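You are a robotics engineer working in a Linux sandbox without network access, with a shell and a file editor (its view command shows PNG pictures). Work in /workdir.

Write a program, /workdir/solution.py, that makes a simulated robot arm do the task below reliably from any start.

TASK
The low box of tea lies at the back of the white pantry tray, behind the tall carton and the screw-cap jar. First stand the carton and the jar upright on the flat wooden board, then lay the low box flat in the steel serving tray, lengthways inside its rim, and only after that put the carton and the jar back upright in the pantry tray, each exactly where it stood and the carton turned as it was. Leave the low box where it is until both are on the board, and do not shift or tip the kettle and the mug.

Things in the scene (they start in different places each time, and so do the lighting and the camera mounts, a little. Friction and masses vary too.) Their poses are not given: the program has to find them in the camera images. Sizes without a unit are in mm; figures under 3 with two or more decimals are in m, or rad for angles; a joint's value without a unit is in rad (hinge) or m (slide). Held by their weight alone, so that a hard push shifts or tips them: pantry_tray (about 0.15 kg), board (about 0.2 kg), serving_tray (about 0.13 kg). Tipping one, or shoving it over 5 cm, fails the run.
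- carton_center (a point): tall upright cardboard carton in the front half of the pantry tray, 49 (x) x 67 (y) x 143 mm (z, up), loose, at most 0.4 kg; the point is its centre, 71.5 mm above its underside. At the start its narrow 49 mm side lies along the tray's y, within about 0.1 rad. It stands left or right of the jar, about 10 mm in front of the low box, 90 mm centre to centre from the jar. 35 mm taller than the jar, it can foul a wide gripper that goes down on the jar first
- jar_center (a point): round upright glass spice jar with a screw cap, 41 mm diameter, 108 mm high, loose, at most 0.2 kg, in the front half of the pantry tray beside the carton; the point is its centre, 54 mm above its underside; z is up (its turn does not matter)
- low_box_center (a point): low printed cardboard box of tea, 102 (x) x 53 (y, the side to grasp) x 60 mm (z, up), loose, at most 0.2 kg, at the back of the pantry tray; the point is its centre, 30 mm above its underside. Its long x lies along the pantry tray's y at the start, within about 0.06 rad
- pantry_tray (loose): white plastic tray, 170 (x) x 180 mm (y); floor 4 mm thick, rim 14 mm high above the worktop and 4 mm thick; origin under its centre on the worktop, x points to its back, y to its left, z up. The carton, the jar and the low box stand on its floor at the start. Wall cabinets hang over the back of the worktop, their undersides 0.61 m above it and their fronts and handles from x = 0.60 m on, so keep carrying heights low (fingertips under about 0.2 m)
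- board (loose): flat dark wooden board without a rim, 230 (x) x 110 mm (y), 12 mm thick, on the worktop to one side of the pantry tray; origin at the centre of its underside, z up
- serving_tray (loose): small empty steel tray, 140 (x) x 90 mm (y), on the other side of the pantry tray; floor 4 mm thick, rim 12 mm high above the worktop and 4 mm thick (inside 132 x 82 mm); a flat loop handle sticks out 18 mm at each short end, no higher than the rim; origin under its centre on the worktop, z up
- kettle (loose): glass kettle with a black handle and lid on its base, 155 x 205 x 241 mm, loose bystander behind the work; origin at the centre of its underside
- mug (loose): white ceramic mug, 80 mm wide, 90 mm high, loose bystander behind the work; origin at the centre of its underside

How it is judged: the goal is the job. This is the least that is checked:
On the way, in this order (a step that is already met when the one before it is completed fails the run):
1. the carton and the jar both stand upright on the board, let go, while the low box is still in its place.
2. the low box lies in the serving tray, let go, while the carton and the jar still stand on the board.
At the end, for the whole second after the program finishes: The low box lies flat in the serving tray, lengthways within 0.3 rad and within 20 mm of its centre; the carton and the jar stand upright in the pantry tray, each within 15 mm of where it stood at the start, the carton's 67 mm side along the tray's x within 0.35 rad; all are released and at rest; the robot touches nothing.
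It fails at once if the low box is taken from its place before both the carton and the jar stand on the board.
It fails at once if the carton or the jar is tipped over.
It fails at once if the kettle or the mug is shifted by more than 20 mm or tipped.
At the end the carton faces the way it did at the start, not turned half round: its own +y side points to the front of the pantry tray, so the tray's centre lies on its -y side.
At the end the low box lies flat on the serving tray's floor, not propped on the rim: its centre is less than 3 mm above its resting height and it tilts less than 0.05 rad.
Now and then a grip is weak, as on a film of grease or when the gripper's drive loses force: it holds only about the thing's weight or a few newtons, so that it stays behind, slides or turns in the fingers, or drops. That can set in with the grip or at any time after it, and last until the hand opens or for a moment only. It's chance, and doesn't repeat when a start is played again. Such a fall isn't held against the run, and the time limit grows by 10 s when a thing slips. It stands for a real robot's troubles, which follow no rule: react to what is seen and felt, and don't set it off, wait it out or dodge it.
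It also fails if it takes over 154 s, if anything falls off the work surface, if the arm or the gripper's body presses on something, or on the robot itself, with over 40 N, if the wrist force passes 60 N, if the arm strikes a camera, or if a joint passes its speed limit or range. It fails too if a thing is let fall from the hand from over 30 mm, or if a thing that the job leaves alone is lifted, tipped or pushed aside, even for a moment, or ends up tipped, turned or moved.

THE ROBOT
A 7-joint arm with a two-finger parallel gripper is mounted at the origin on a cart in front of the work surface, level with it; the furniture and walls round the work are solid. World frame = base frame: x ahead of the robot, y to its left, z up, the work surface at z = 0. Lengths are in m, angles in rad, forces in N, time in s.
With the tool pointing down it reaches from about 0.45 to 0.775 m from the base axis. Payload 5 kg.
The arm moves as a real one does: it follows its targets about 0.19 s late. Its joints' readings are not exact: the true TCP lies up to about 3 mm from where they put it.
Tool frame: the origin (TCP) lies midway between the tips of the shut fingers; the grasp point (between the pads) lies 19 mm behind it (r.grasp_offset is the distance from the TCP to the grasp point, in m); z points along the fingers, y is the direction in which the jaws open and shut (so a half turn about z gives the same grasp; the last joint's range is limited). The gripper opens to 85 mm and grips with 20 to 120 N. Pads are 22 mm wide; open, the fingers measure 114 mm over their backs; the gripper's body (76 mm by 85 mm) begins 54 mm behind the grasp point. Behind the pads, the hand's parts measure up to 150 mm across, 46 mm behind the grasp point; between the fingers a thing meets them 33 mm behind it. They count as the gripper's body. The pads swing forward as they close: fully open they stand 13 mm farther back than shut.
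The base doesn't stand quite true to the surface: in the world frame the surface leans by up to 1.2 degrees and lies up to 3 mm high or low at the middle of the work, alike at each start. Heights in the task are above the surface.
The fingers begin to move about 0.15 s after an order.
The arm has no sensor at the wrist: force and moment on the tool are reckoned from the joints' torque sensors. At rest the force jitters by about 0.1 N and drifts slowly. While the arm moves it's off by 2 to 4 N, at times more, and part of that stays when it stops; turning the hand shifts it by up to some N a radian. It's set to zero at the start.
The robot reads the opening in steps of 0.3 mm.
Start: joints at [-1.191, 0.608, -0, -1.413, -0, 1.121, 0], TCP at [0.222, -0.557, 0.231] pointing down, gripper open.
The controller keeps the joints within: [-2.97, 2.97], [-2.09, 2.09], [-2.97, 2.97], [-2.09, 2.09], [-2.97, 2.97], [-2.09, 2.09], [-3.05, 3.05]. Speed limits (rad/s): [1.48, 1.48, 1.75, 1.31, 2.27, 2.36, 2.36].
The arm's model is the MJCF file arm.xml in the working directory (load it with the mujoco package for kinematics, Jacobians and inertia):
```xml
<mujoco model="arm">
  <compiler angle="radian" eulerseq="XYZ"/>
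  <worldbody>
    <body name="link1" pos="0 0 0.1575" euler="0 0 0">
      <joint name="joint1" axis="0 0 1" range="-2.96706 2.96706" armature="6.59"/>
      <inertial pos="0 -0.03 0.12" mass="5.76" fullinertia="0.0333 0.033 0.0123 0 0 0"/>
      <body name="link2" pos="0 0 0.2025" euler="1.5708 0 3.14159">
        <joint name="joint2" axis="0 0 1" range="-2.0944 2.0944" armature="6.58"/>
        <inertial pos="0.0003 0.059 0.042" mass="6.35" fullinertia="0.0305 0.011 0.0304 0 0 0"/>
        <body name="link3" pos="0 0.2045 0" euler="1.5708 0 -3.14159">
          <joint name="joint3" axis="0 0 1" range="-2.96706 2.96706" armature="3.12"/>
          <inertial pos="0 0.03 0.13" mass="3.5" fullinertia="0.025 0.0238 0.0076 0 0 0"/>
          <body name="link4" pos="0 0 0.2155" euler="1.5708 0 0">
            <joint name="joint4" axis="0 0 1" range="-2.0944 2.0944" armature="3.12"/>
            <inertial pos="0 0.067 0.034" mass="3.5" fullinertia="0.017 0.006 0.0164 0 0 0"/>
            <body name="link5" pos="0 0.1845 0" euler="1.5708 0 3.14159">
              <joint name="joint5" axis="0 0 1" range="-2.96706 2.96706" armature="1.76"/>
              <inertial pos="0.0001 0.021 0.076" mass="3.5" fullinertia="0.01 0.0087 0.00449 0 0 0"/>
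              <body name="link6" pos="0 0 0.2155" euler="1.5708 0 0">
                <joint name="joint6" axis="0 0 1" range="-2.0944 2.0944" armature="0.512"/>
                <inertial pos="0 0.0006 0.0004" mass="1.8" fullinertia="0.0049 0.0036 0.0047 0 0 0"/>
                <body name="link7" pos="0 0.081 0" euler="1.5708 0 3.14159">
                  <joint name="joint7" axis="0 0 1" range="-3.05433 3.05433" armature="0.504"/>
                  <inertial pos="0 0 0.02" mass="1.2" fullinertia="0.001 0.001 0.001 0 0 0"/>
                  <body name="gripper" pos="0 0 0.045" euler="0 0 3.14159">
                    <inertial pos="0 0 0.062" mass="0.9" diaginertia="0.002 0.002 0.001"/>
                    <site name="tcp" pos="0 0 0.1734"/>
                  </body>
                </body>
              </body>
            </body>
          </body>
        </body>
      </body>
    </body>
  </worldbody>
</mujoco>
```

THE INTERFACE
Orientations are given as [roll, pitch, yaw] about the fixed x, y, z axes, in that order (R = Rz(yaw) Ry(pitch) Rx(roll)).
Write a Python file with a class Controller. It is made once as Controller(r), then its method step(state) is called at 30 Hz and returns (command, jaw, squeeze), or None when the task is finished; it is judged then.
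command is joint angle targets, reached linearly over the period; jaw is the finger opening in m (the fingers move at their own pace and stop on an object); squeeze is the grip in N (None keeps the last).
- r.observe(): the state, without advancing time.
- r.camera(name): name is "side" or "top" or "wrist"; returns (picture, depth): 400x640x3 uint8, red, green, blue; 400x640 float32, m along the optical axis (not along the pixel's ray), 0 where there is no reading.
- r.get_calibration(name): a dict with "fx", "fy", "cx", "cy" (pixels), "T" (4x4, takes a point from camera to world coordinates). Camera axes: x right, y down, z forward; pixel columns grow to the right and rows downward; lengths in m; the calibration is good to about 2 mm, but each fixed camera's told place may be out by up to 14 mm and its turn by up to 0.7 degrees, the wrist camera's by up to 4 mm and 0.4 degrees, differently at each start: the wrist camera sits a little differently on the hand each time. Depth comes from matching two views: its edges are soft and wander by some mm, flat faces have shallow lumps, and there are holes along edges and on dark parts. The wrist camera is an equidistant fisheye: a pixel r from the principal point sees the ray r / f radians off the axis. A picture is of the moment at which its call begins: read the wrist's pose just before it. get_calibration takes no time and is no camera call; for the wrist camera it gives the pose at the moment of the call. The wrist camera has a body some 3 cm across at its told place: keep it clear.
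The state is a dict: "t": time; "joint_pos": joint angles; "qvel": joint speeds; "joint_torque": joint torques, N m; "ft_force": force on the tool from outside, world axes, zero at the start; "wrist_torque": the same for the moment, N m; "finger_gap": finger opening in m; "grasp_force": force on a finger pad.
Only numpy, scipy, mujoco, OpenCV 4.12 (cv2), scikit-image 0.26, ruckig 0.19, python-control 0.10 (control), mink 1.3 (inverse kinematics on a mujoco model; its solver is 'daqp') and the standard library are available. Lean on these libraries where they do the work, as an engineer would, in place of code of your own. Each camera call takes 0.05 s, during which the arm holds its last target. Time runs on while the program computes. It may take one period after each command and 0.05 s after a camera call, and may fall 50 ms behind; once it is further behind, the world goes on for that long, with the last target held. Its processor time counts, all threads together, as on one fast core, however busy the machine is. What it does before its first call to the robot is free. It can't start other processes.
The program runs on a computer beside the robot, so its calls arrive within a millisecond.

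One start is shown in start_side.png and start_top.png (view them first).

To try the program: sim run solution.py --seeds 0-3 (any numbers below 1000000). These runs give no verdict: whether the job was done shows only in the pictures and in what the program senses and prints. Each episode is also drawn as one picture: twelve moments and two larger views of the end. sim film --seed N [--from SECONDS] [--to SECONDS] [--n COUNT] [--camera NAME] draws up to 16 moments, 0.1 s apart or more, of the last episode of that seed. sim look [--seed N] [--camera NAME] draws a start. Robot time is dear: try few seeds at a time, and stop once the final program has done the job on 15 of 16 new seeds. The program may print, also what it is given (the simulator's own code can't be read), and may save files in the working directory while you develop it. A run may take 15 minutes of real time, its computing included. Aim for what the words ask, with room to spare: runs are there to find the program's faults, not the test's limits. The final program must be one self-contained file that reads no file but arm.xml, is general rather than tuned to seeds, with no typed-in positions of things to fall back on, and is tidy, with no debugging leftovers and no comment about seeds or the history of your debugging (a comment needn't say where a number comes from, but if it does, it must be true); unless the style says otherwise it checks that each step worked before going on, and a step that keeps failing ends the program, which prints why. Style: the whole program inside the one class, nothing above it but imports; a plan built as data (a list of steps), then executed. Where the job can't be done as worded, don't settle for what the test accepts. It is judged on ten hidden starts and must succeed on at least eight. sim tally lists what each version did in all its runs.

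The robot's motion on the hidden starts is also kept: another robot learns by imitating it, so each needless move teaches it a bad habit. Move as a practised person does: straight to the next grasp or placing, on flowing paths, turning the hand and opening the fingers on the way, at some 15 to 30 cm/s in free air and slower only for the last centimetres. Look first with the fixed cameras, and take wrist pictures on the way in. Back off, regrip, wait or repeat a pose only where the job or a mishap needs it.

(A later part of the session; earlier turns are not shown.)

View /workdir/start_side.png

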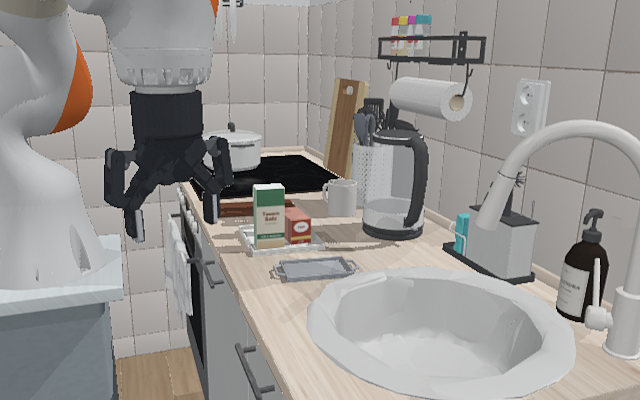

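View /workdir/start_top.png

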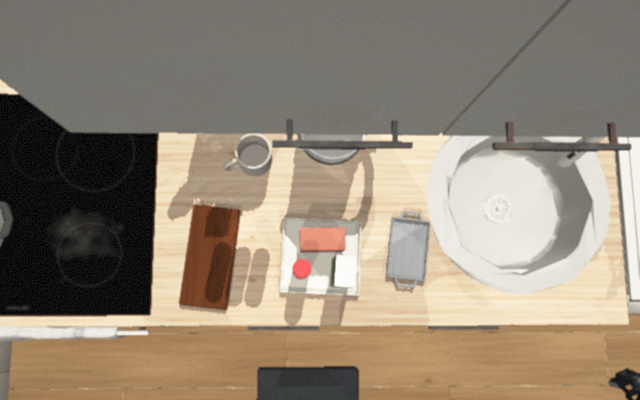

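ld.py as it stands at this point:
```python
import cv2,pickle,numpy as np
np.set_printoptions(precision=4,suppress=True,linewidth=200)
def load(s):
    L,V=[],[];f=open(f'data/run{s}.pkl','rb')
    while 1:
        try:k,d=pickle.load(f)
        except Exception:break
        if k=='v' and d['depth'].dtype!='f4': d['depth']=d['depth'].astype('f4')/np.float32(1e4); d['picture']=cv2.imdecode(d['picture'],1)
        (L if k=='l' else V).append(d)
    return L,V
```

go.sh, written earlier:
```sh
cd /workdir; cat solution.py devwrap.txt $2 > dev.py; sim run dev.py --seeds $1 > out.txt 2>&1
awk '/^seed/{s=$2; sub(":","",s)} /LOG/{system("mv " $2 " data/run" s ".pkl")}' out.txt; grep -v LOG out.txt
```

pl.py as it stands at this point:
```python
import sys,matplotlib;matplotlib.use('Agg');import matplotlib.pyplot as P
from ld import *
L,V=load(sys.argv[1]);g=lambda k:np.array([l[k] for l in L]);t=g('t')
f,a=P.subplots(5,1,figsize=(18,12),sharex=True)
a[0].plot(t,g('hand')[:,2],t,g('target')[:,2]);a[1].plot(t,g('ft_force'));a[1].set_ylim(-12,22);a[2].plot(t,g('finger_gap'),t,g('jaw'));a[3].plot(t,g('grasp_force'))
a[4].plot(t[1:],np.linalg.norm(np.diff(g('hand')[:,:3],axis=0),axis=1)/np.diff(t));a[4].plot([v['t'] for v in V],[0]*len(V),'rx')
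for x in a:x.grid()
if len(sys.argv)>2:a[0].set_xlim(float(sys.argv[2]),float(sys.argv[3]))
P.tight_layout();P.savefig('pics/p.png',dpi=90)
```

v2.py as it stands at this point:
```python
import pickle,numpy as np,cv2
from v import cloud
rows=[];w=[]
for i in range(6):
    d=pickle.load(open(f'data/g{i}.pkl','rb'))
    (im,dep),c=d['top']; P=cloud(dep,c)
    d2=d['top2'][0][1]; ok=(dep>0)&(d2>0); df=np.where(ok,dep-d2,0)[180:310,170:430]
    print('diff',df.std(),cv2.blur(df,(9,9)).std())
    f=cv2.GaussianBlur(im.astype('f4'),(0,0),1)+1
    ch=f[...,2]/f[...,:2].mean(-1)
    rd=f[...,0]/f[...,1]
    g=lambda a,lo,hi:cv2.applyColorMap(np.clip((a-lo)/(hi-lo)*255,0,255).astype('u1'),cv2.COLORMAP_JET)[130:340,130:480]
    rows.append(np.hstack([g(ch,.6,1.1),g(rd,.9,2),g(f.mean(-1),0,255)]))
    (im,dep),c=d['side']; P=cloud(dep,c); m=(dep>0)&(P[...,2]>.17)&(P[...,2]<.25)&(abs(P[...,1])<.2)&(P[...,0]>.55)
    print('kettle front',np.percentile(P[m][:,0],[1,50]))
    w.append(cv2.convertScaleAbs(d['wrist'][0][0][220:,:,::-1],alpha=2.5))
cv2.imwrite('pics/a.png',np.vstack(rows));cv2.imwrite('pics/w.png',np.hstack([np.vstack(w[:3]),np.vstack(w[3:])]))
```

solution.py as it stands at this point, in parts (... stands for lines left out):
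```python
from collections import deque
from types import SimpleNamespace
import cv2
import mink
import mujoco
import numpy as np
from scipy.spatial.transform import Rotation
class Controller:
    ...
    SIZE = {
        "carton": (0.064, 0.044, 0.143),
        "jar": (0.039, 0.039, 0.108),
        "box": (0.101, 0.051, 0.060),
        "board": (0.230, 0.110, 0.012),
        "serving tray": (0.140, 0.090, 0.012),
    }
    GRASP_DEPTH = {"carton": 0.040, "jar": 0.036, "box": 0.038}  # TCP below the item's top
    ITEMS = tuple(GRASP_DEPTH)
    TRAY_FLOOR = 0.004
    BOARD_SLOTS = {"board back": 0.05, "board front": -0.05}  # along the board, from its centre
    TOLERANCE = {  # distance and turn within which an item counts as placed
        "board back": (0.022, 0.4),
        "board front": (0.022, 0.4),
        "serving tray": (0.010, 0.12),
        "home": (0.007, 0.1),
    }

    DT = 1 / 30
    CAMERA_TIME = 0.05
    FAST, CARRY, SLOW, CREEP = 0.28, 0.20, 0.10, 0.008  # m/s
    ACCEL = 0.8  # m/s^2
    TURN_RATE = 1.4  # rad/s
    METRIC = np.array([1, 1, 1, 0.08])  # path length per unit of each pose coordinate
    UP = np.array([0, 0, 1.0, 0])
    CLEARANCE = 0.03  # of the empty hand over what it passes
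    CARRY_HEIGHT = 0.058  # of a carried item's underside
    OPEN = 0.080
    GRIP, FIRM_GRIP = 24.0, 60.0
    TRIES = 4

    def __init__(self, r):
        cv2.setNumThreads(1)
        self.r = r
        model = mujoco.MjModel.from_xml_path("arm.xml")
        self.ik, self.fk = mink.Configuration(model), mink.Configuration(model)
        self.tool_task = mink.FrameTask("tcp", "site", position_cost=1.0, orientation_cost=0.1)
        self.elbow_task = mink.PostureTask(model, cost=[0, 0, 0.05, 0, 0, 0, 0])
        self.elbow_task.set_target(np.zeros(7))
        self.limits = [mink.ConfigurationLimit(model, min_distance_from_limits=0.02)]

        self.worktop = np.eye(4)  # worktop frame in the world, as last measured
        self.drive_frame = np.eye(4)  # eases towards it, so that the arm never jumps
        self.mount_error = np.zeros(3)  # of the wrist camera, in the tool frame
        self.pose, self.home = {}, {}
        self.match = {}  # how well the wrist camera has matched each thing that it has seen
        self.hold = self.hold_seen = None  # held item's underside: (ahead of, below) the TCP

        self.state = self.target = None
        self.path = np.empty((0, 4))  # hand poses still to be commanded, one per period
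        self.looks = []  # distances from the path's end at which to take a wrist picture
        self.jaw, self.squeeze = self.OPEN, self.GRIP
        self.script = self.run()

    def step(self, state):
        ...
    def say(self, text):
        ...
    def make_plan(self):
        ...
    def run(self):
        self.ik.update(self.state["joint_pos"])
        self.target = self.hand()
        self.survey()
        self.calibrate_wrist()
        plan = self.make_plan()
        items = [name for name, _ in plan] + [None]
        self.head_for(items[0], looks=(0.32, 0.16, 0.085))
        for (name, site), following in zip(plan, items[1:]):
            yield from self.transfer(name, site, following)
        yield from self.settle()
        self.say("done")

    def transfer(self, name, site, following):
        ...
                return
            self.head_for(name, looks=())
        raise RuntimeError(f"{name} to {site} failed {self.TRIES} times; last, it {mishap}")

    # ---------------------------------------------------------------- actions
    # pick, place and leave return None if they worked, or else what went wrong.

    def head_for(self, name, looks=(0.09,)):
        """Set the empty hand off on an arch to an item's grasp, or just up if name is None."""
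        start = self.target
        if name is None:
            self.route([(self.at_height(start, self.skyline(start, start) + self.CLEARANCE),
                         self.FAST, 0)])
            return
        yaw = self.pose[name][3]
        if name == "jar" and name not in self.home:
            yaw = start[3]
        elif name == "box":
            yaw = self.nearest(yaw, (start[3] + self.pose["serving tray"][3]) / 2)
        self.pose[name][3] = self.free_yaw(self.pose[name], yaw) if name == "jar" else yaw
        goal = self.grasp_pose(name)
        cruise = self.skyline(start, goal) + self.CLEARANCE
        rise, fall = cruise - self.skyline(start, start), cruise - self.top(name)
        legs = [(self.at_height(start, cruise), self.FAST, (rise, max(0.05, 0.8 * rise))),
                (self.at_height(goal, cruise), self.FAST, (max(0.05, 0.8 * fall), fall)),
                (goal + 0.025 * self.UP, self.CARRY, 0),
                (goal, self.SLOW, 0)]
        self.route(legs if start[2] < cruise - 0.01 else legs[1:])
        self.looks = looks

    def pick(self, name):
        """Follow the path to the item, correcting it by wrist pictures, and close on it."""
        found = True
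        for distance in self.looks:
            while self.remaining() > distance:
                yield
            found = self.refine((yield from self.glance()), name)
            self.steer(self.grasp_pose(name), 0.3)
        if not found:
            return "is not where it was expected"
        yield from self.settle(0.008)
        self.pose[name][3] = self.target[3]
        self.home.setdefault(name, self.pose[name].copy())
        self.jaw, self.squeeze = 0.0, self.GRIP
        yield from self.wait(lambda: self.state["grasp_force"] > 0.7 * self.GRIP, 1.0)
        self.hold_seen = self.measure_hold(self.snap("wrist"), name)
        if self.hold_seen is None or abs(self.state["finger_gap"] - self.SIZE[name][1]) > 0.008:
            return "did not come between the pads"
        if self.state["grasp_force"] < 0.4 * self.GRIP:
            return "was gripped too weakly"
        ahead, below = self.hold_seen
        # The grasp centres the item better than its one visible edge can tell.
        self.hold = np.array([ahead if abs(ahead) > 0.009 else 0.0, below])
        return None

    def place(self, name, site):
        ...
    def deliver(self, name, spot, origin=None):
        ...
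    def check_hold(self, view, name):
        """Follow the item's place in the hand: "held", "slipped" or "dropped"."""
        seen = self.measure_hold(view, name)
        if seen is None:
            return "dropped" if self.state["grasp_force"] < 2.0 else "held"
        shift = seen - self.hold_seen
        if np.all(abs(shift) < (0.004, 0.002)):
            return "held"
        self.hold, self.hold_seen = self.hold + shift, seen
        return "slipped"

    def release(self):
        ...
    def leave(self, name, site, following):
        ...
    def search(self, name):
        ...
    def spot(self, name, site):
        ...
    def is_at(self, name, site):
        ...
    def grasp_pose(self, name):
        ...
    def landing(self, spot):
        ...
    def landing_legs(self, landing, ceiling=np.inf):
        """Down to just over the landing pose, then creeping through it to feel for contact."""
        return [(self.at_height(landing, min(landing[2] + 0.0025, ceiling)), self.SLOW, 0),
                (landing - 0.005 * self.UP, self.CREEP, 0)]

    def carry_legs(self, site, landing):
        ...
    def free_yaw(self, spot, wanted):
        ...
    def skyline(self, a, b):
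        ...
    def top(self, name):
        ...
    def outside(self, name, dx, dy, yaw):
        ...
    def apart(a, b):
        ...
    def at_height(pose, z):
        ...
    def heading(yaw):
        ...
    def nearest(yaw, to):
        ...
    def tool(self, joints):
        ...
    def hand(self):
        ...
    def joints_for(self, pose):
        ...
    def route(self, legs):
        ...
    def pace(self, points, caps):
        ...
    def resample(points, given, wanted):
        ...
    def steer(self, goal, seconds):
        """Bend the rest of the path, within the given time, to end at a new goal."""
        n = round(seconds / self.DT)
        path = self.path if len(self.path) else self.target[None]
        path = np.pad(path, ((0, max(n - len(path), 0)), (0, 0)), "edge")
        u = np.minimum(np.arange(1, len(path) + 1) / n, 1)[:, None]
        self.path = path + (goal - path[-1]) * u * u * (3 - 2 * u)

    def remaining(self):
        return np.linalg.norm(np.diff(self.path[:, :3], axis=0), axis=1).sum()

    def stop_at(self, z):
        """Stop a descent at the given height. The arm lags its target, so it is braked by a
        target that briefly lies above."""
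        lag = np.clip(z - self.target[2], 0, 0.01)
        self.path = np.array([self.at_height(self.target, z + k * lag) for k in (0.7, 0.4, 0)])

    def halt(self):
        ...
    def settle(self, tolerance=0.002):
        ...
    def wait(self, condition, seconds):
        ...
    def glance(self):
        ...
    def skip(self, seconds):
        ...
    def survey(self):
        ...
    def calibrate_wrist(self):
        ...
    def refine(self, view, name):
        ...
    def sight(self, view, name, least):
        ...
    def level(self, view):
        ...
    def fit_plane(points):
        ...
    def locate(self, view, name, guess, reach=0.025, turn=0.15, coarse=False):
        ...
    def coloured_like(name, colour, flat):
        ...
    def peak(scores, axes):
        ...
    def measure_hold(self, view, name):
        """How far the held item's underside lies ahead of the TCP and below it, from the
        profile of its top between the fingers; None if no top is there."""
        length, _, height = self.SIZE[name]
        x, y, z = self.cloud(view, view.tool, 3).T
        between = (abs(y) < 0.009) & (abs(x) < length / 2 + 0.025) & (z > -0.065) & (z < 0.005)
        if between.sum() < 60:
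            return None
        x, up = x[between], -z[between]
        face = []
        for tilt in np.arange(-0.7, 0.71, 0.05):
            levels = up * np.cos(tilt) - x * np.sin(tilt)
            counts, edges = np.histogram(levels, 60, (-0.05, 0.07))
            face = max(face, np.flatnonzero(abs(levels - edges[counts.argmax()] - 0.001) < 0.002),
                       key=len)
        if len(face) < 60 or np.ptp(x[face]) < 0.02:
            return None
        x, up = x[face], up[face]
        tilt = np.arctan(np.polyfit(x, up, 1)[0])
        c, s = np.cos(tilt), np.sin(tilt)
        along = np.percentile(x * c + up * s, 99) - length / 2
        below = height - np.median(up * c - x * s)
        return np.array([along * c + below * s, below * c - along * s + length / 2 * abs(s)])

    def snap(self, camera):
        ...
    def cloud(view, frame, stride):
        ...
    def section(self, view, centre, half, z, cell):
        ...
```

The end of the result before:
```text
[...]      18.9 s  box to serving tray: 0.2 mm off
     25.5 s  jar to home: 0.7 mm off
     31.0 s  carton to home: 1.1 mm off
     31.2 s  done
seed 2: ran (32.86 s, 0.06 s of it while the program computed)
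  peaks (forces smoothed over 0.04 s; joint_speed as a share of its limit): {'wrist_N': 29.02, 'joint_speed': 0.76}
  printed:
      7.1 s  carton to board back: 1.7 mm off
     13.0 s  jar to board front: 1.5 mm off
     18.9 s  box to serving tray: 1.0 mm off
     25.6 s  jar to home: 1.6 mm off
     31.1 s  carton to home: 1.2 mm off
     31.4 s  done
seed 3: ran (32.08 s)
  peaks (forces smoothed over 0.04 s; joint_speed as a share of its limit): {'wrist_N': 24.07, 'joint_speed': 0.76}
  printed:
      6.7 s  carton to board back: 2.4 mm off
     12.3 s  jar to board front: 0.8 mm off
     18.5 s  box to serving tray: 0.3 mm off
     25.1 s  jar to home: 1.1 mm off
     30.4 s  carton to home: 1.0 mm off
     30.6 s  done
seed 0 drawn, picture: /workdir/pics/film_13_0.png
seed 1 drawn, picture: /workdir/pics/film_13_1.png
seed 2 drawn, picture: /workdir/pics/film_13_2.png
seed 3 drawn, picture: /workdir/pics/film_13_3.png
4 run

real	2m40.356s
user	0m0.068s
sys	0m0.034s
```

```bash
cd /workdir; sed -i 's/set_ylim(-12,22)/set_ylim(-12,45)/' pl.py; python pl.py 1; python - <<'E'
from ld import *
for s in range(4):
    L,V=load(s);q=np.array([l['joint_pos'] for l in L]);print(s,q.min(0),q.max(0),np.abs([l['qvel'] for l in L]).max(0))
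E
```

View /workdir/pics/p.png

View /workdir/pics/film_13_0.png

```text
0 [-1.191   0.3312 -0.0003 -1.9697 -0.0238  0.5725 -0.2535] [ 0.4517  0.873   0.0003 -1.4132  0.0009  1.1206  1.6878] [0.6378 0.4819 0.0085 0.5546 0.0163 0.5017 1.7791]
1 [-1.191   0.2376 -0.0002 -2.0743 -0.0165  0.5644 -0.5258] [ 0.5242  0.8263  0.0003 -1.4132  0.0001  1.1207  1.4317] [0.6924 0.4908 0.0093 0.6224 0.0139 0.5428 1.4127]
2 [-1.191   0.3413 -0.0003 -1.9554 -0.0234  0.6208 -0.3007] [ 0.4689  0.867   0.0003 -1.4132  0.      1.1206  1.5987] [0.6023 0.4796 0.0101 0.5275 0.0226 0.4957 1.7827]
3 [-1.191   0.3651 -0.0003 -1.9098 -0.0138  0.6348 -0.2775] [ 0.4573  0.8661  0.0003 -1.4132  0.0006  1.1206  1.5971] [0.6135 0.4741 0.0103 0.547  0.0096 0.5032 1.788 ]
```

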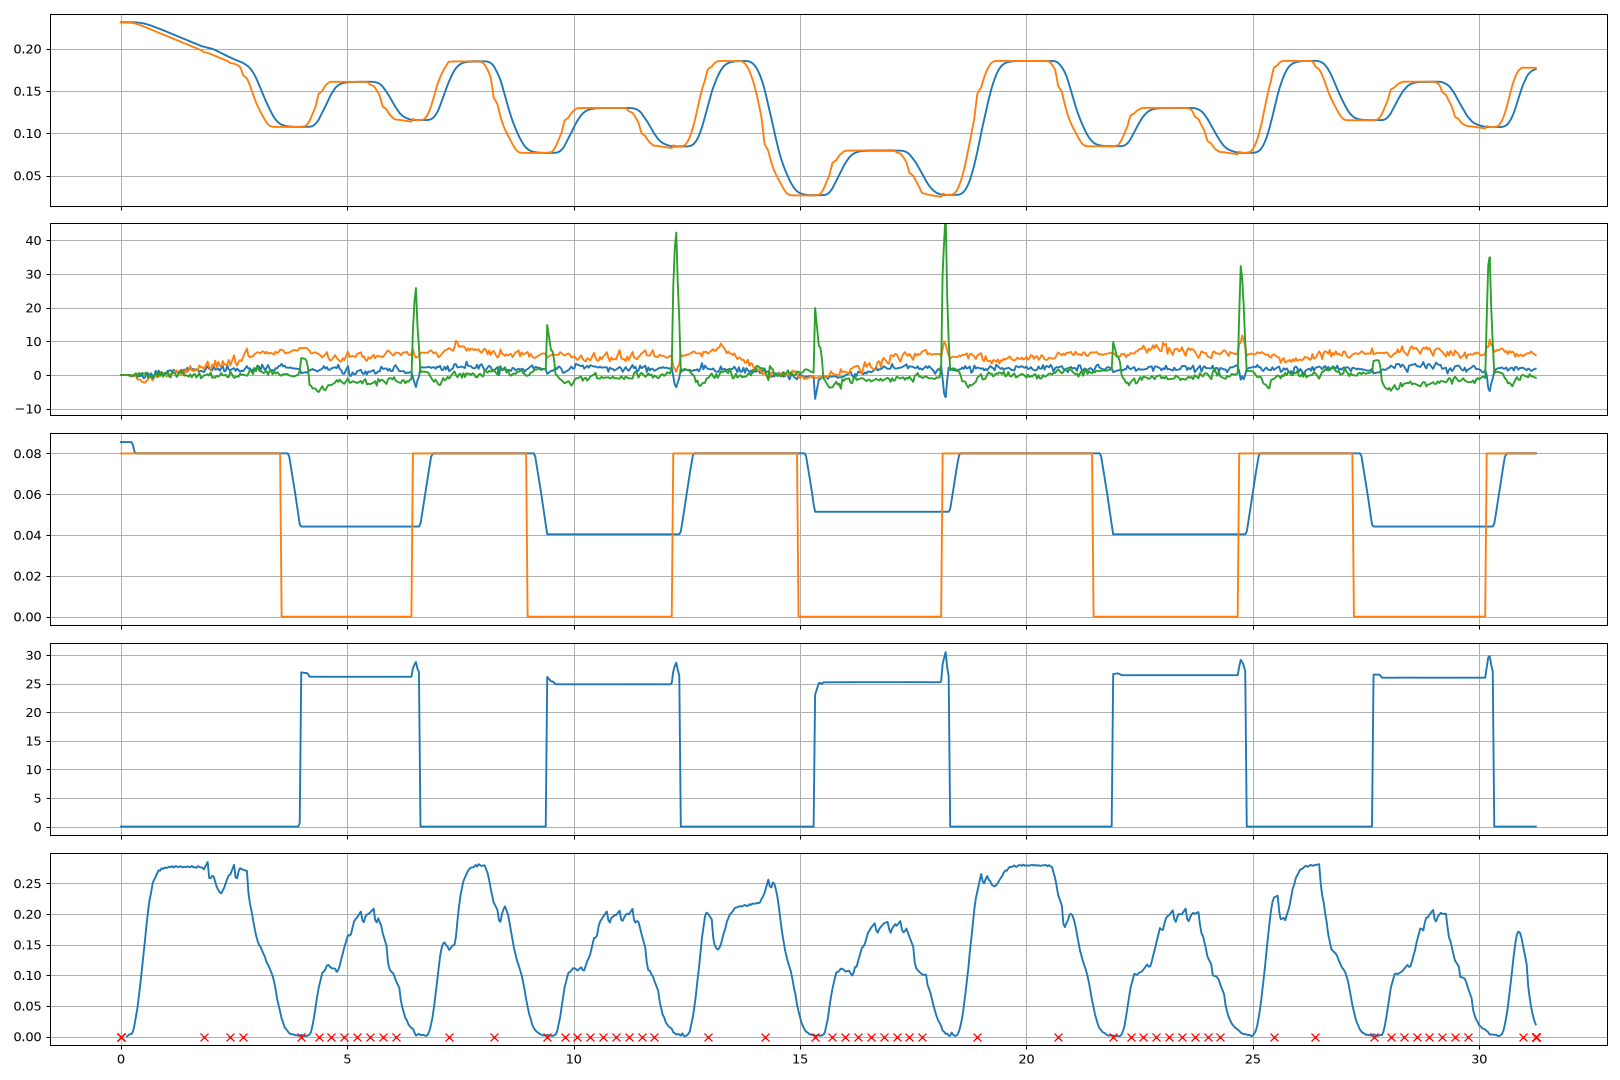

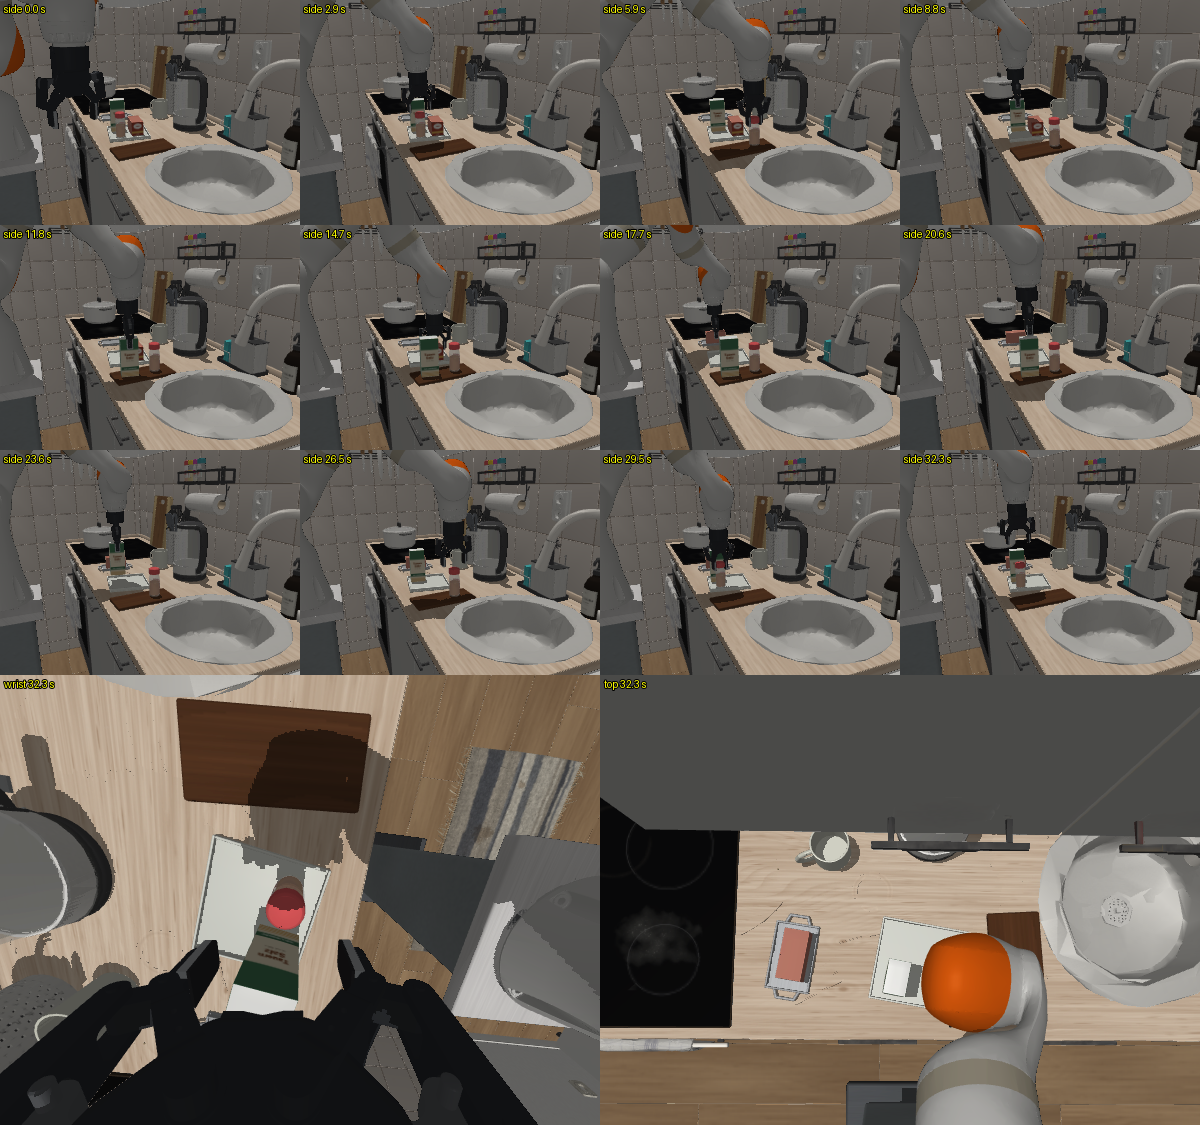

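```bash
cd /workdir; cat > td.py <<'E'
import sys
from ld import *
from solution import *
c=Controller(None)
for s in sys.argv[1:]:
    L,V=load(s);n=V[-1]['frame'][:3,2]
    tilt=[np.arccos(min(1,-c.tool(l['joint_pos'])[:3,2]@n)) for l in L[100:]]
    o=''
    for i in range(20,len(L)-8):
        if L[i]['jaw']>0 and L[i-1]['jaw']==0:
            k=i-1
            while abs(L[k-1]['target'][2]-L[k]['target'][2])<.0004 and k>i-60:k-=1
            o+=f" [v{(L[i-2]['hand'][2]-L[i-1]['hand'][2])*3e4:.0f} n{i-k} F{max(l['ft_force'][2] for l in L[i:i+8]):.0f}]"
    print(s,'tilt %.3f'%max(tilt),'q4 %.3f'%min(l['joint_pos'][3] for l in L),'minx %.3f'%min(l['hand'][0] for l in L[100:]),o)
E
python td.py 0 1 2 3; python - <<'E'
from ld import *
L,V=load(1)
for l in L:
    if 17.6<l['t']<18.45: print(round(l['t'],2),l['hand'][2].round(4),l['target'][2].round(4),l['ft_force'].round(1))
E
```

```text
0 tilt 0.001 q4 -1.970 minx 0.453  [v10 n14 F18] [v12 n9 F21] [v14 n11 F19] [v11 n15 F31] [v10 n13 F36]
1 tilt 0.001 q4 -2.074 minx 0.427  [v14 n10 F26] [v13 n11 F42] [v17 n9 F48] [v11 n11 F32] [v11 n11 F35]
2 tilt 0.001 q4 -1.955 minx 0.457  [v12 n10 F20] [v11 n13 F35] [v19 n8 F31] [v11 n13 F36] [v14 n10 F32]
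3 tilt 0.001 q4 -1.910 minx 0.462  [v13 n11 F20] [v12 n13 F28] [v8 n13 F24] [v10 n14 F29] [v10 n14 F26]
17.63 0.0583 0.0366 [ 1.7  6.  -0.5]
17.67 0.0551 0.0321 [ 2.   6.3 -0.4]
17.7 0.0518 0.0292 [ 1.6  7.  -0.9]
17.78 0.0435 0.0282 [ 2.7  7.5 -0.4]
17.82 0.0407 0.0275 [ 2.   6.1 -0.8]
17.85 0.0381 0.0271 [ 2.7  6.5 -1. ]
17.88 0.0358 0.0267 [ 2.1  6.3 -1. ]
17.92 0.0338 0.0264 [ 1.8  6.  -1. ]
17.95 0.0321 0.0262 [ 1.3  6.2 -1.1]
17.98 0.0307 0.0259 [ 0.4  6.2 -1.1]
18.02 0.0296 0.0256 [ 1.2  6.3 -0.7]
18.05 0.0287 0.0254 [ 1.8  6.3 -0.8]
18.08 0.028 0.0251 [ 1.4  6.3 -0.7]
18.12 0.0274 0.0248 [2.7 5.5 1.9]
18.15 0.0271 0.0287 [-1.2  7.9 30.3]
18.18 0.027 0.028 [-5.6 10.  39.8]
18.22 0.0269 0.0271 [-6.6  9.1 47.9]
18.25 0.0271 0.0271 [-1.5  7.4 23.4]
18.28 0.0271 0.0271 [ 2.2  5.7 10.2]
18.32 0.0272 0.0271 [1.6 4.8 1.5]
18.35 0.0271 0.0273 [1.6 5.3 1.9]
18.38 0.0271 0.0279 [1.5 5.5 2. ]
18.42 0.0271 0.0293 [1.4 5.4 1.8]
```

```bash
cd /workdir; python - <<'E'
s=open('solution.py').read()
s=s.replace('''        return [(self.at_height(landing, min(landing[2] + 0.0025, ceiling)), self.SLOW, 0),
                (landing - 0.005 * self.UP, self.CREEP, 0)]
''','''        stages = ((0.009, self.SLOW), (0.0025, 4 * self.CREEP), (-self.OVERTRAVEL, self.CREEP))
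        return [(self.at_height(landing, min(landing[2] + above, ceiling)), speed, 0)
                for above, speed in stages]
''').replace("0.10, 0.008  # m/s","0.10, 0.005  # m/s").replace("    OPEN = 0.080\n","    OVERTRAVEL = 0.004  # how far below its expected height a surface is felt for\n    OPEN = 0.080\n").replace("limits=0.02","limits=0.012")
open('solution.py','w').write(s)
E
cat > simz.py <<'E'
from solution import *
from scipy.signal import lsim
c=Controller(None);c.hold=np.array([0,.022])
for y in (.2,.2103,.2507):
  c.target=np.array([.5,0,.026,1.5]);c.route(c.carry_legs('serving tray',np.array([.5,y,.026,0])))
  z=c.path[:,2]-.026;t=np.arange(len(z))/30;y=lsim(([1],[.0703**2,.148,1]),z,t)[1];v=np.gradient(y,t);k=y.argmax()
  print([(h,round(t[i],2),round(v[i]*1e3,1)) for h in(5,3,2,1,0,-1) for i in[k+np.argmax(y[k:]<h/1e3)]].__repr__().replace('np.float64',''))
c.route(c.landing_legs(c.target+.02*c.UP,c.target[2]));print(c.path)
E
python simz.py; time bash go.sh 4-11; python td.py 4 5 6 7 8 9 10 11
```

```text
[(5, (2.47), (-19.9)), (3, (2.6), (-10.9)), (2, (2.67), (-8.2)), (1, (2.83), (-5.6)), (0, (3.03), (-5.1)), (-1, (3.23), (-5.0))]
[(5, (2.5), (-20.7)), (3, (2.63), (-11.5)), (2, (2.73), (-7.6)), (1, (2.87), (-5.7)), (0, (3.07), (-5.1)), (-1, (3.27), (-5.0))]
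[(5, (2.7), (-19.3)), (3, (2.8), (-12.4)), (2, (2.9), (-8.0)), (1, (3.07), (-5.6)), (0, (3.27), (-5.1)), (-1, (3.43), (-5.0))]
[[0.5   0.    0.026 1.5  ]
 [0.5   0.    0.026 1.5  ]
 [0.5   0.    0.026 1.5  ]]
seed 4: ran (35.98 s, 0.11 s of it while the program computed)
  peaks (forces smoothed over 0.04 s; joint_speed as a share of its limit): {'wrist_N': 16.46, 'joint_speed': 0.7}
  printed:
      8.0 s  carton to board back: 1.9 mm off
     14.5 s  jar to board front: 1.3 mm off
     20.9 s  box to serving tray: 0.9 mm off
     28.0 s  jar to home: 2.2 mm off
     34.2 s  carton to home: 1.8 mm off
     34.5 s  done
seed 5: ran (35.23 s)
  peaks (forces smoothed over 0.04 s; joint_speed as a share of its limit): {'wrist_N': 17.02, 'joint_speed': 0.73}
  printed:
      7.6 s  jar to board back: 1.2 mm off
     13.5 s  carton to board front: 1.0 mm off
     19.8 s  box to serving tray: 0.6 mm off
     21.4 s  the carton is not where it was expected
     27.7 s  carton to home: 0.5 mm off
     33.3 s  jar to home: 1.2 mm off
     33.8 s  done
seed 6: ran (35.96 s, 0.06 s of it while the program computed)
  peaks (forces smoothed over 0.04 s; joint_speed as a share of its limit): {'wrist_N': 15.17, 'joint_speed': 0.75}
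  printed:
      7.9 s  carton to board back: 1.3 mm off
     14.6 s  jar to board front: 1.3 mm off
     20.8 s  box to serving tray: 0.7 mm off
     28.1 s  jar to home: 0.9 mm off
     34.2 s  carton to home: 1.2 mm off
     34.5 s  done
seed 7: ran (37.93 s, 0.97 s of it while the program computed)
  peaks (forces smoothed over 0.04 s; joint_speed as a share of its limit): {'wrist_N': 21.15, 'joint_speed': 0.73}
  printed:
      5.5 s  the jar slid in the fingers
      6.9 s  the jar slid in the fingers
      8.5 s  jar to board back: 1.0 mm off
      9.7 s  the carton is not where it was expected
     16.2 s  carton to board front: 1.1 mm off
     22.4 s  box to serving tray: 1.0 mm off
     29.7 s  carton to home: 1.7 mm off
     36.0 s  jar to home: 2.3 mm off
     36.5 s  done
seed 8: ran (34.07 s, 0.23 s of it while the program computed)
  peaks (forces smoothed over 0.04 s; joint_speed as a share of its limit): {'wrist_N': 16.45, 'joint_speed': 0.59}
  printed:
      7.7 s  carton to board back: 1.2 mm off
     13.3 s  jar to board front: 1.2 mm off
     19.9 s  box to serving tray: 0.5 mm off
     26.7 s  jar to home: 0.6 mm off
     32.3 s  carton to home: 1.1 mm off
     32.6 s  done
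seed 9: ran (35.77 s, 0.4 s of it while the program computed)
  peaks (forces smoothed over 0.04 s; joint_speed as a share of its limit): {'wrist_N': 18.6, 'joint_speed': 0.61}
  printed:
      8.1 s  carton to board back: 1.3 mm off
     14.4 s  jar to board front: 1.0 mm off
     20.8 s  box to serving tray: 0.6 mm off
     27.9 s  jar to home: 0.9 mm off
     34.0 s  carton to home: 1.5 mm off
     34.3 s  done
seed 10: ran (35.05 s, 0.28 s of it while the program computed)
  peaks (forces smoothed over 0.04 s; joint_speed as a share of its limit): {'wrist_N': 14.59, 'joint_speed': 0.77}
  printed:
      7.4 s  jar to board back: 1.0 mm off
      8.2 s  the carton is not where it was expected
     14.5 s  carton to board front: 0.9 mm off
     20.7 s  box to serving tray: 0.8 mm off
     27.6 s  carton to home: 1.6 mm off
     33.1 s  jar to home: 1.6 mm off
     33.6 s  done
seed 11: ran (35.21 s, 0.28 s of it while the program computed)
  peaks (forces smoothed over 0.04 s; joint_speed as a share of its limit): {'wrist_N': 20.71, 'joint_speed': 0.78}
  printed:
      7.6 s  carton to board back: 2.3 mm off
     13.6 s  jar to board front: 0.7 mm off
     20.5 s  box to serving tray: 0.8 mm off
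     27.7 s  jar to home: 0.7 mm off
     33.5 s  carton to home: 1.7 mm off
     33.8 s  done
seed 4 drawn, picture: /workdir/pics/film_21_4.png
seed 5 drawn, picture: /workdir/pics/film_21_5.png
seed 6 drawn, picture: /workdir/pics/film_21_6.png
seed 7 drawn, picture: /workdir/pics/film_21_7.png
seed 8 drawn, picture: /workdir/pics/film_21_8.png
seed 9 drawn, picture: /workdir/pics/film_21_9.png
seed 10 drawn, picture: /workdir/pics/film_21_10.png
seed 11 drawn, picture: /workdir/pics/film_21_11.png
8 run
4 tilt 0.001 q4 -2.082 minx 0.429  [v5 n22 F11] [v5 n26 F16] [v6 n18 F20] [v5 n23 F21] [v5 n21 F18]
5 tilt 0.001 q4 -2.021 minx 0.442  [v6 n19 F12] [v4 n17 F17] [v6 n19 F22] [v5 n21 F21] [v5 n23 F16]
6 tilt 0.001 q4 -2.037 minx 0.460  [v5 n24 F11] [v5 n27 F15] [v5 n16 F17] [v6 n22 F21] [v5 n20 F19]
7 tilt 0.001 q4 -1.996 minx 0.454  [v6 n13 F14] [v8 n14 F18] [v6 n20 F14] [v4 n20 F18] [v5 n20 F26]
8 tilt 0.001 q4 -2.082 minx 0.445  [v10 n11 F14] [v10 n10 F18] [v5 n20 F20] [v6 n20 F17] [v4 n17 F17]
9 tilt 0.001 q4 -1.999 minx 0.464  [v7 n16 F11] [v7 n13 F16] [v5 n19 F22] [v5 n20 F17] [v6 n18 F17]
10 tilt 0.001 q4 -1.934 minx 0.442  [v5 n17 F15] [v6 n18 F17] [v7 n14 F12] [v3 n19 F13] [v6 n20 F18]
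11 tilt 0.001 q4 -2.080 minx 0.434  [v8 n10 F11] [v8 n13 F18] [v5 n32 F19] [v5 n22 F26] [v6 n15 F12]

real	6m17.926s
user	0m0.094s
sys	0m0.033s
```

```bash
cd /workdir; cat > an4.py <<'E'
import sys
from ld import *
from solution import *
c=Controller(None);ims=[]
for s,n,a,b in eval(sys.argv[1]):
  L,V=load(s)
  for v in V[2:]:
    if a<v['t']<b and v['fisheye']:
      w=SimpleNamespace(**v);c.worktop=v['frame'];l=min(L,key=lambda l:abs(l['t']-v['t']))
      print(s,round(v['t'],2),'hand',l['hand'],c.locate(w,n,v['pose'][n]),'hold',c.measure_hold(w,n),round(l['grasp_force'],1),l['finger_gap'])
      ims.append(cv2.putText(cv2.resize(v['picture'][...,::-1],(400,250)),f"{s} {v['t']:.1f}",(5,20),0,.7,(0,0,255),2))
ims+=[ims[0]*0]*(-len(ims)%4)
cv2.imwrite('pics/w.png',np.vstack([np.hstack(ims[i:i+4]) for i in range(0,len(ims),4)]))
E
python an4.py "[(5,'carton',21,21.5),(7,'carton',9.2,9.8),(10,'carton',8,8.3),(7,'jar',4,7.6)]"; python pl.py 7 0 12
```

View /workdir/pics/w.png

View /workdir/pics/p.png

```text
5 21.45 hand [ 0.4476  0.1681  0.1855 -0.1417] (array([ 0.4444,  0.2485,  0.0124, -0.143 ]), np.float32(0.570162)) hold None 0.0 0.08004
7 9.66 hand [ 0.498   0.0281  0.177  -0.3939] (array([ 0.4771,  0.1051,  0.0042, -0.1061]), np.float32(0.55826)) hold None 0.0 0.08004
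10 8.2 hand [ 0.5134 -0.042   0.177  -0.6117] (array([ 0.5025,  0.0372,  0.0043, -0.3024]), np.float32(0.5823358)) hold None 0.0 0.08004
7 4.83 hand [ 0.4683  0.0167  0.0764 -1.3411] (array([ 0.4689,  0.0158,  0.0047, -1.341 ]), np.float32(0.72972697)) hold [-0.0031  0.0718] 26.5 0.040365
7 5.21 hand [ 0.4675  0.0168  0.0848 -1.341 ] (array([ 0.4645,  0.0115,  0.0074, -1.341 ]), np.float32(0.18584812)) hold [-0.0052  0.0722] 26.2 0.040365
7 5.49 hand [ 0.465   0.0138  0.1155 -1.3407] (array([ 0.4646,  0.0104,  0.0043, -1.341 ]), np.float32(0.23812209)) hold [-0.0048  0.0722] 26.2 0.040365
7 5.78 hand [ 0.4615 -0.0183  0.1293 -1.3407] (array([ 0.4626,  0.0312,  0.0043, -1.341 ]), np.float32(0.13150044)) hold [-0.0041  0.0724] 61.2 0.039674999999999995
7 6.06 hand [ 0.4796 -0.068   0.1309 -1.3411] (array([ 0.4899,  0.0288,  0.0043, -1.341 ]), np.float32(0.08056968)) hold [-0.0059  0.0727] 61.2 0.039674999999999995
7 6.34 hand [ 0.5095 -0.1157  0.1311 -1.3411] (array([ 0.4499, -0.0073,  0.0043, -1.341 ]), np.float32(0.062743954)) hold [-0.005   0.0725] 61.2 0.039674999999999995
7 6.62 hand [ 0.5406 -0.1631  0.1308 -1.3411] (array([ 0.4443, -0.0073,  0.0043, -1.341 ]), np.float32(0.0)) hold [-0.0042  0.0724] 61.2 0.039674999999999995
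7 6.91 hand [ 0.567  -0.2036  0.1201 -1.3413] (array([ 0.4443, -0.0073,  0.0043, -1.341 ]), np.float32(0.0)) hold [-0.0031  0.0724] 61.2 0.039674999999999995
7 7.19 hand [ 0.5728 -0.2116  0.0975 -1.3411] (array([ 0.4443, -0.0073,  0.0043, -1.341 ]), np.float32(0.0)) hold [-0.0041  0.0723] 61.2 0.039674999999999995
```

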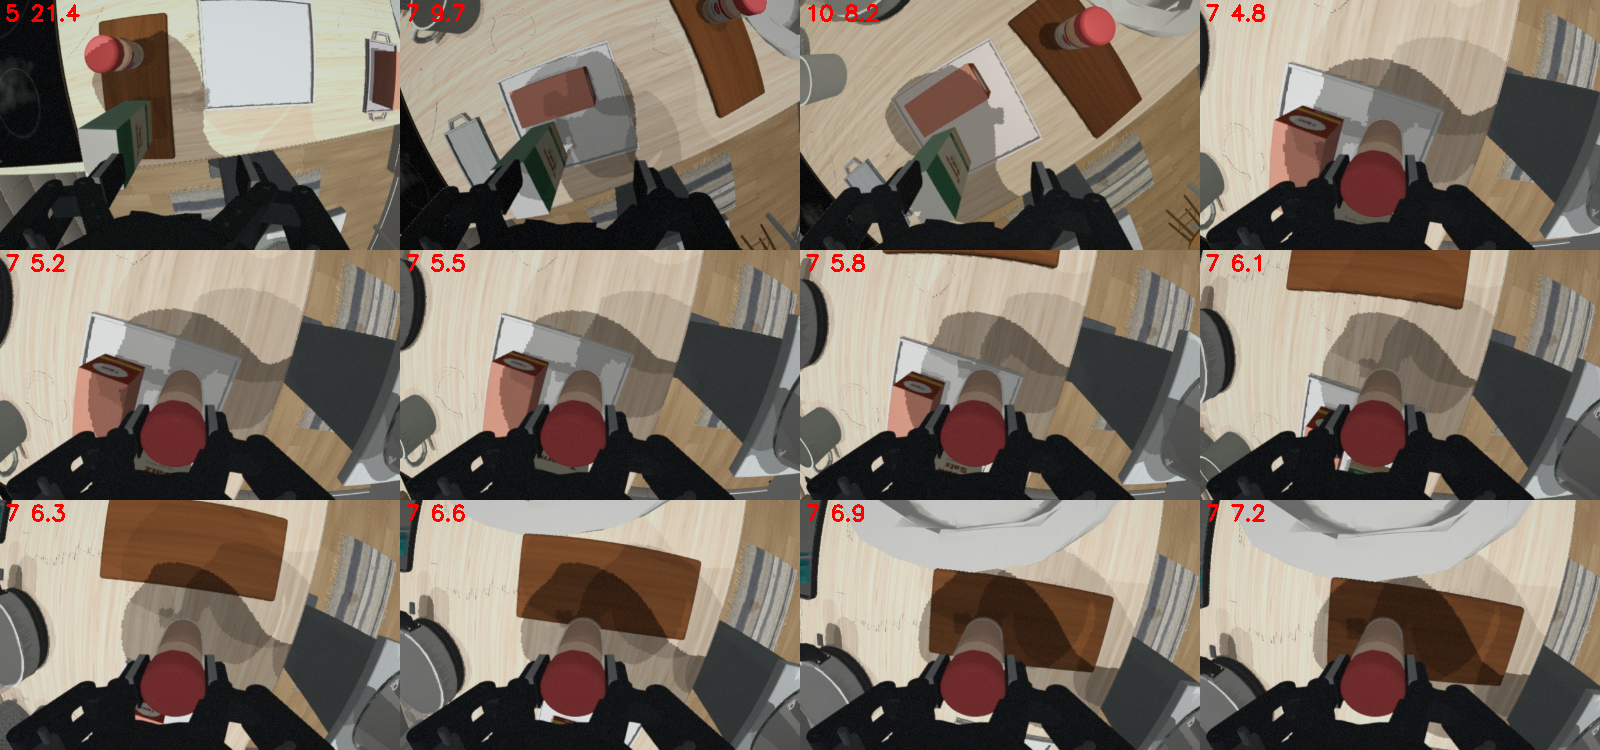

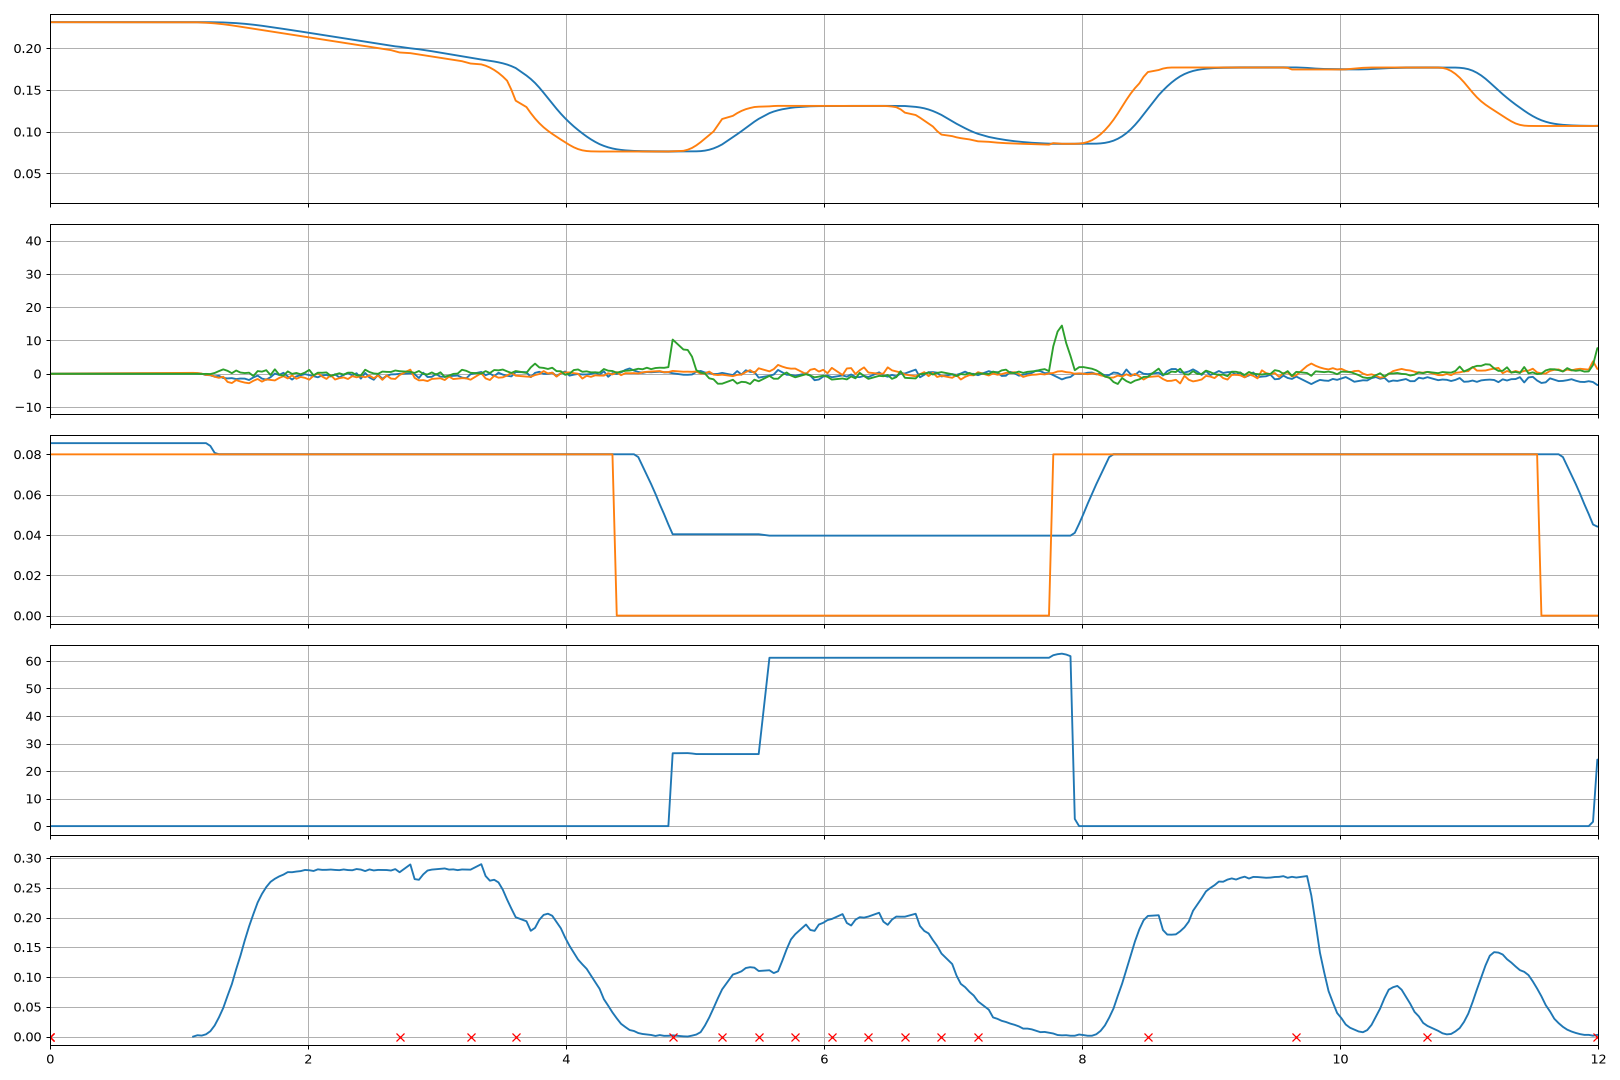

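```bash
cd /workdir; python - <<'E'
s=open('solution.py').read()
s=s.replace("looks=(0.32, 0.16, 0.085)","looks=(0.30, 0.15, 0.07, 0.025)").replace("looks=(0.09,)","looks=(0.025,)")
s=s.replace("while self.remaining() > distance:","while len(self.path) and self.apart(self.hand(), self.pose[name]) > distance:")
s=s.replace('''    def remaining(self):
        return np.linalg.norm(np.diff(self.path[:, :3], axis=0), axis=1).sum()

''','').replace("distances from the path's end at which","distances from the next item at which")
s=s.replace('''        tilt = np.arctan(np.polyfit(x, up, 1)[0])
''','''        first, last = np.percentile(x, (8, 80))  # the face's edges are rounded
        inner = (x > first) & (x < last)
        tilt = np.arctan(np.polyfit(x[inner], up[inner], 1)[0])
''').replace("self.cloud(view, view.tool, 3).T","self.cloud(view, view.tool, 2).T").replace("between.sum() < 60","between.sum() < 120").replace("len(face) < 60","len(face) < 120").replace("(0.004, 0.002)","(0.006, 0.002)")
open('solution.py','w').write(s)
E
sed -i 's/rem=s.remaining(), //' devwrap.txt
cat > an5.py <<'E'
import sys,time
from ld import *
from solution import *
c=Controller(None);T=[]
for s in sys.argv[1:]:
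  L,V=load(s);o='';cur=[]
  for v in V[2:]:
    if v['jaw']==0:
        l=min(L,key=lambda l:abs(l['t']-v['t']));n=min(c.ITEMS,key=lambda n:abs(c.SIZE[n][1]+.0005-l['finger_gap']))
        t=time.process_time();cur.append(c.measure_hold(SimpleNamespace(**v),n));T.append(time.process_time()-t)
    elif cur:
        a=np.array(cur)*1e3;d=abs(a-a[0]).max(0);o+=f' {n[:3]} x{a[0,0]:.1f} d({d[0]:.1f},{d[1]:.1f})';cur=[]
  print(s,o)
print(np.mean(T))
E
python an5.py 0 1 2 3 4 5 6 7 8 9 10 11
```

```text
0  jar x-3.8 d(1.2,0.5) car x-1.9 d(0.6,0.1) box x-2.2 d(0.2,0.2) car x-3.3 d(0.6,0.1) jar x-1.1 d(0.9,0.1)
1  car x-0.5 d(0.5,0.1) jar x-3.2 d(1.1,0.1) box x-1.0 d(0.2,0.2) jar x-2.5 d(1.3,0.2) car x-0.1 d(0.4,0.1)
2  car x-0.9 d(0.4,0.2) jar x-1.4 d(0.7,0.2) box x-2.6 d(0.2,0.1) jar x-1.4 d(0.9,0.1) car x-0.5 d(0.3,0.1)
3  car x-0.0 d(0.5,0.1) jar x-1.5 d(0.5,0.1) box x-1.7 d(0.2,0.1) jar x-1.2 d(0.9,0.1) car x-0.8 d(0.4,0.1)
4  car x0.1 d(0.3,0.1) jar x-2.1 d(0.4,0.2) box x-0.6 d(0.1,0.2) jar x-1.3 d(0.6,0.1) car x0.0 d(0.4,0.2)
5  jar x-4.2 d(1.2,0.4) car x-1.6 d(0.6,0.1) box x-1.0 d(0.1,0.2) car x-1.5 d(0.7,0.1) jar x-3.9 d(0.3,0.3)
6  car x-0.7 d(0.4,0.1) jar x-2.6 d(1.3,0.2) box x-0.9 d(0.1,0.2) jar x-1.4 d(0.8,0.1) car x-0.4 d(0.5,0.1)
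7  jar x-3.3 d(1.8,0.5) car x-1.7 d(0.7,0.2) box x-0.7 d(0.2,0.1) car x-1.8 d(0.6,0.1) jar x0.2 d(0.9,0.2)
8  car x-1.2 d(0.4,0.1) jar x-2.5 d(1.6,0.4) box x-1.6 d(0.2,0.1) jar x-2.2 d(1.2,0.1) car x-0.3 d(0.5,0.2)
9  car x-0.8 d(0.9,0.1) jar x-2.9 d(0.9,0.3) box x-1.5 d(0.2,0.1) jar x-2.6 d(0.5,0.1) car x-0.9 d(0.8,0.1)
10  jar x-2.9 d(0.4,0.4) car x-1.6 d(0.5,0.1) box x-2.4 d(0.3,0.1) car x-2.8 d(0.6,0.1) jar x-0.5 d(0.8,0.1)
11  car x-2.3 d(0.9,0.1) jar x-2.1 d(0.7,0.2) box x-0.8 d(0.2,0.2) jar x-3.5 d(1.2,0.5) car x-1.2 d(0.4,0.1)
0.023198116618577094
```

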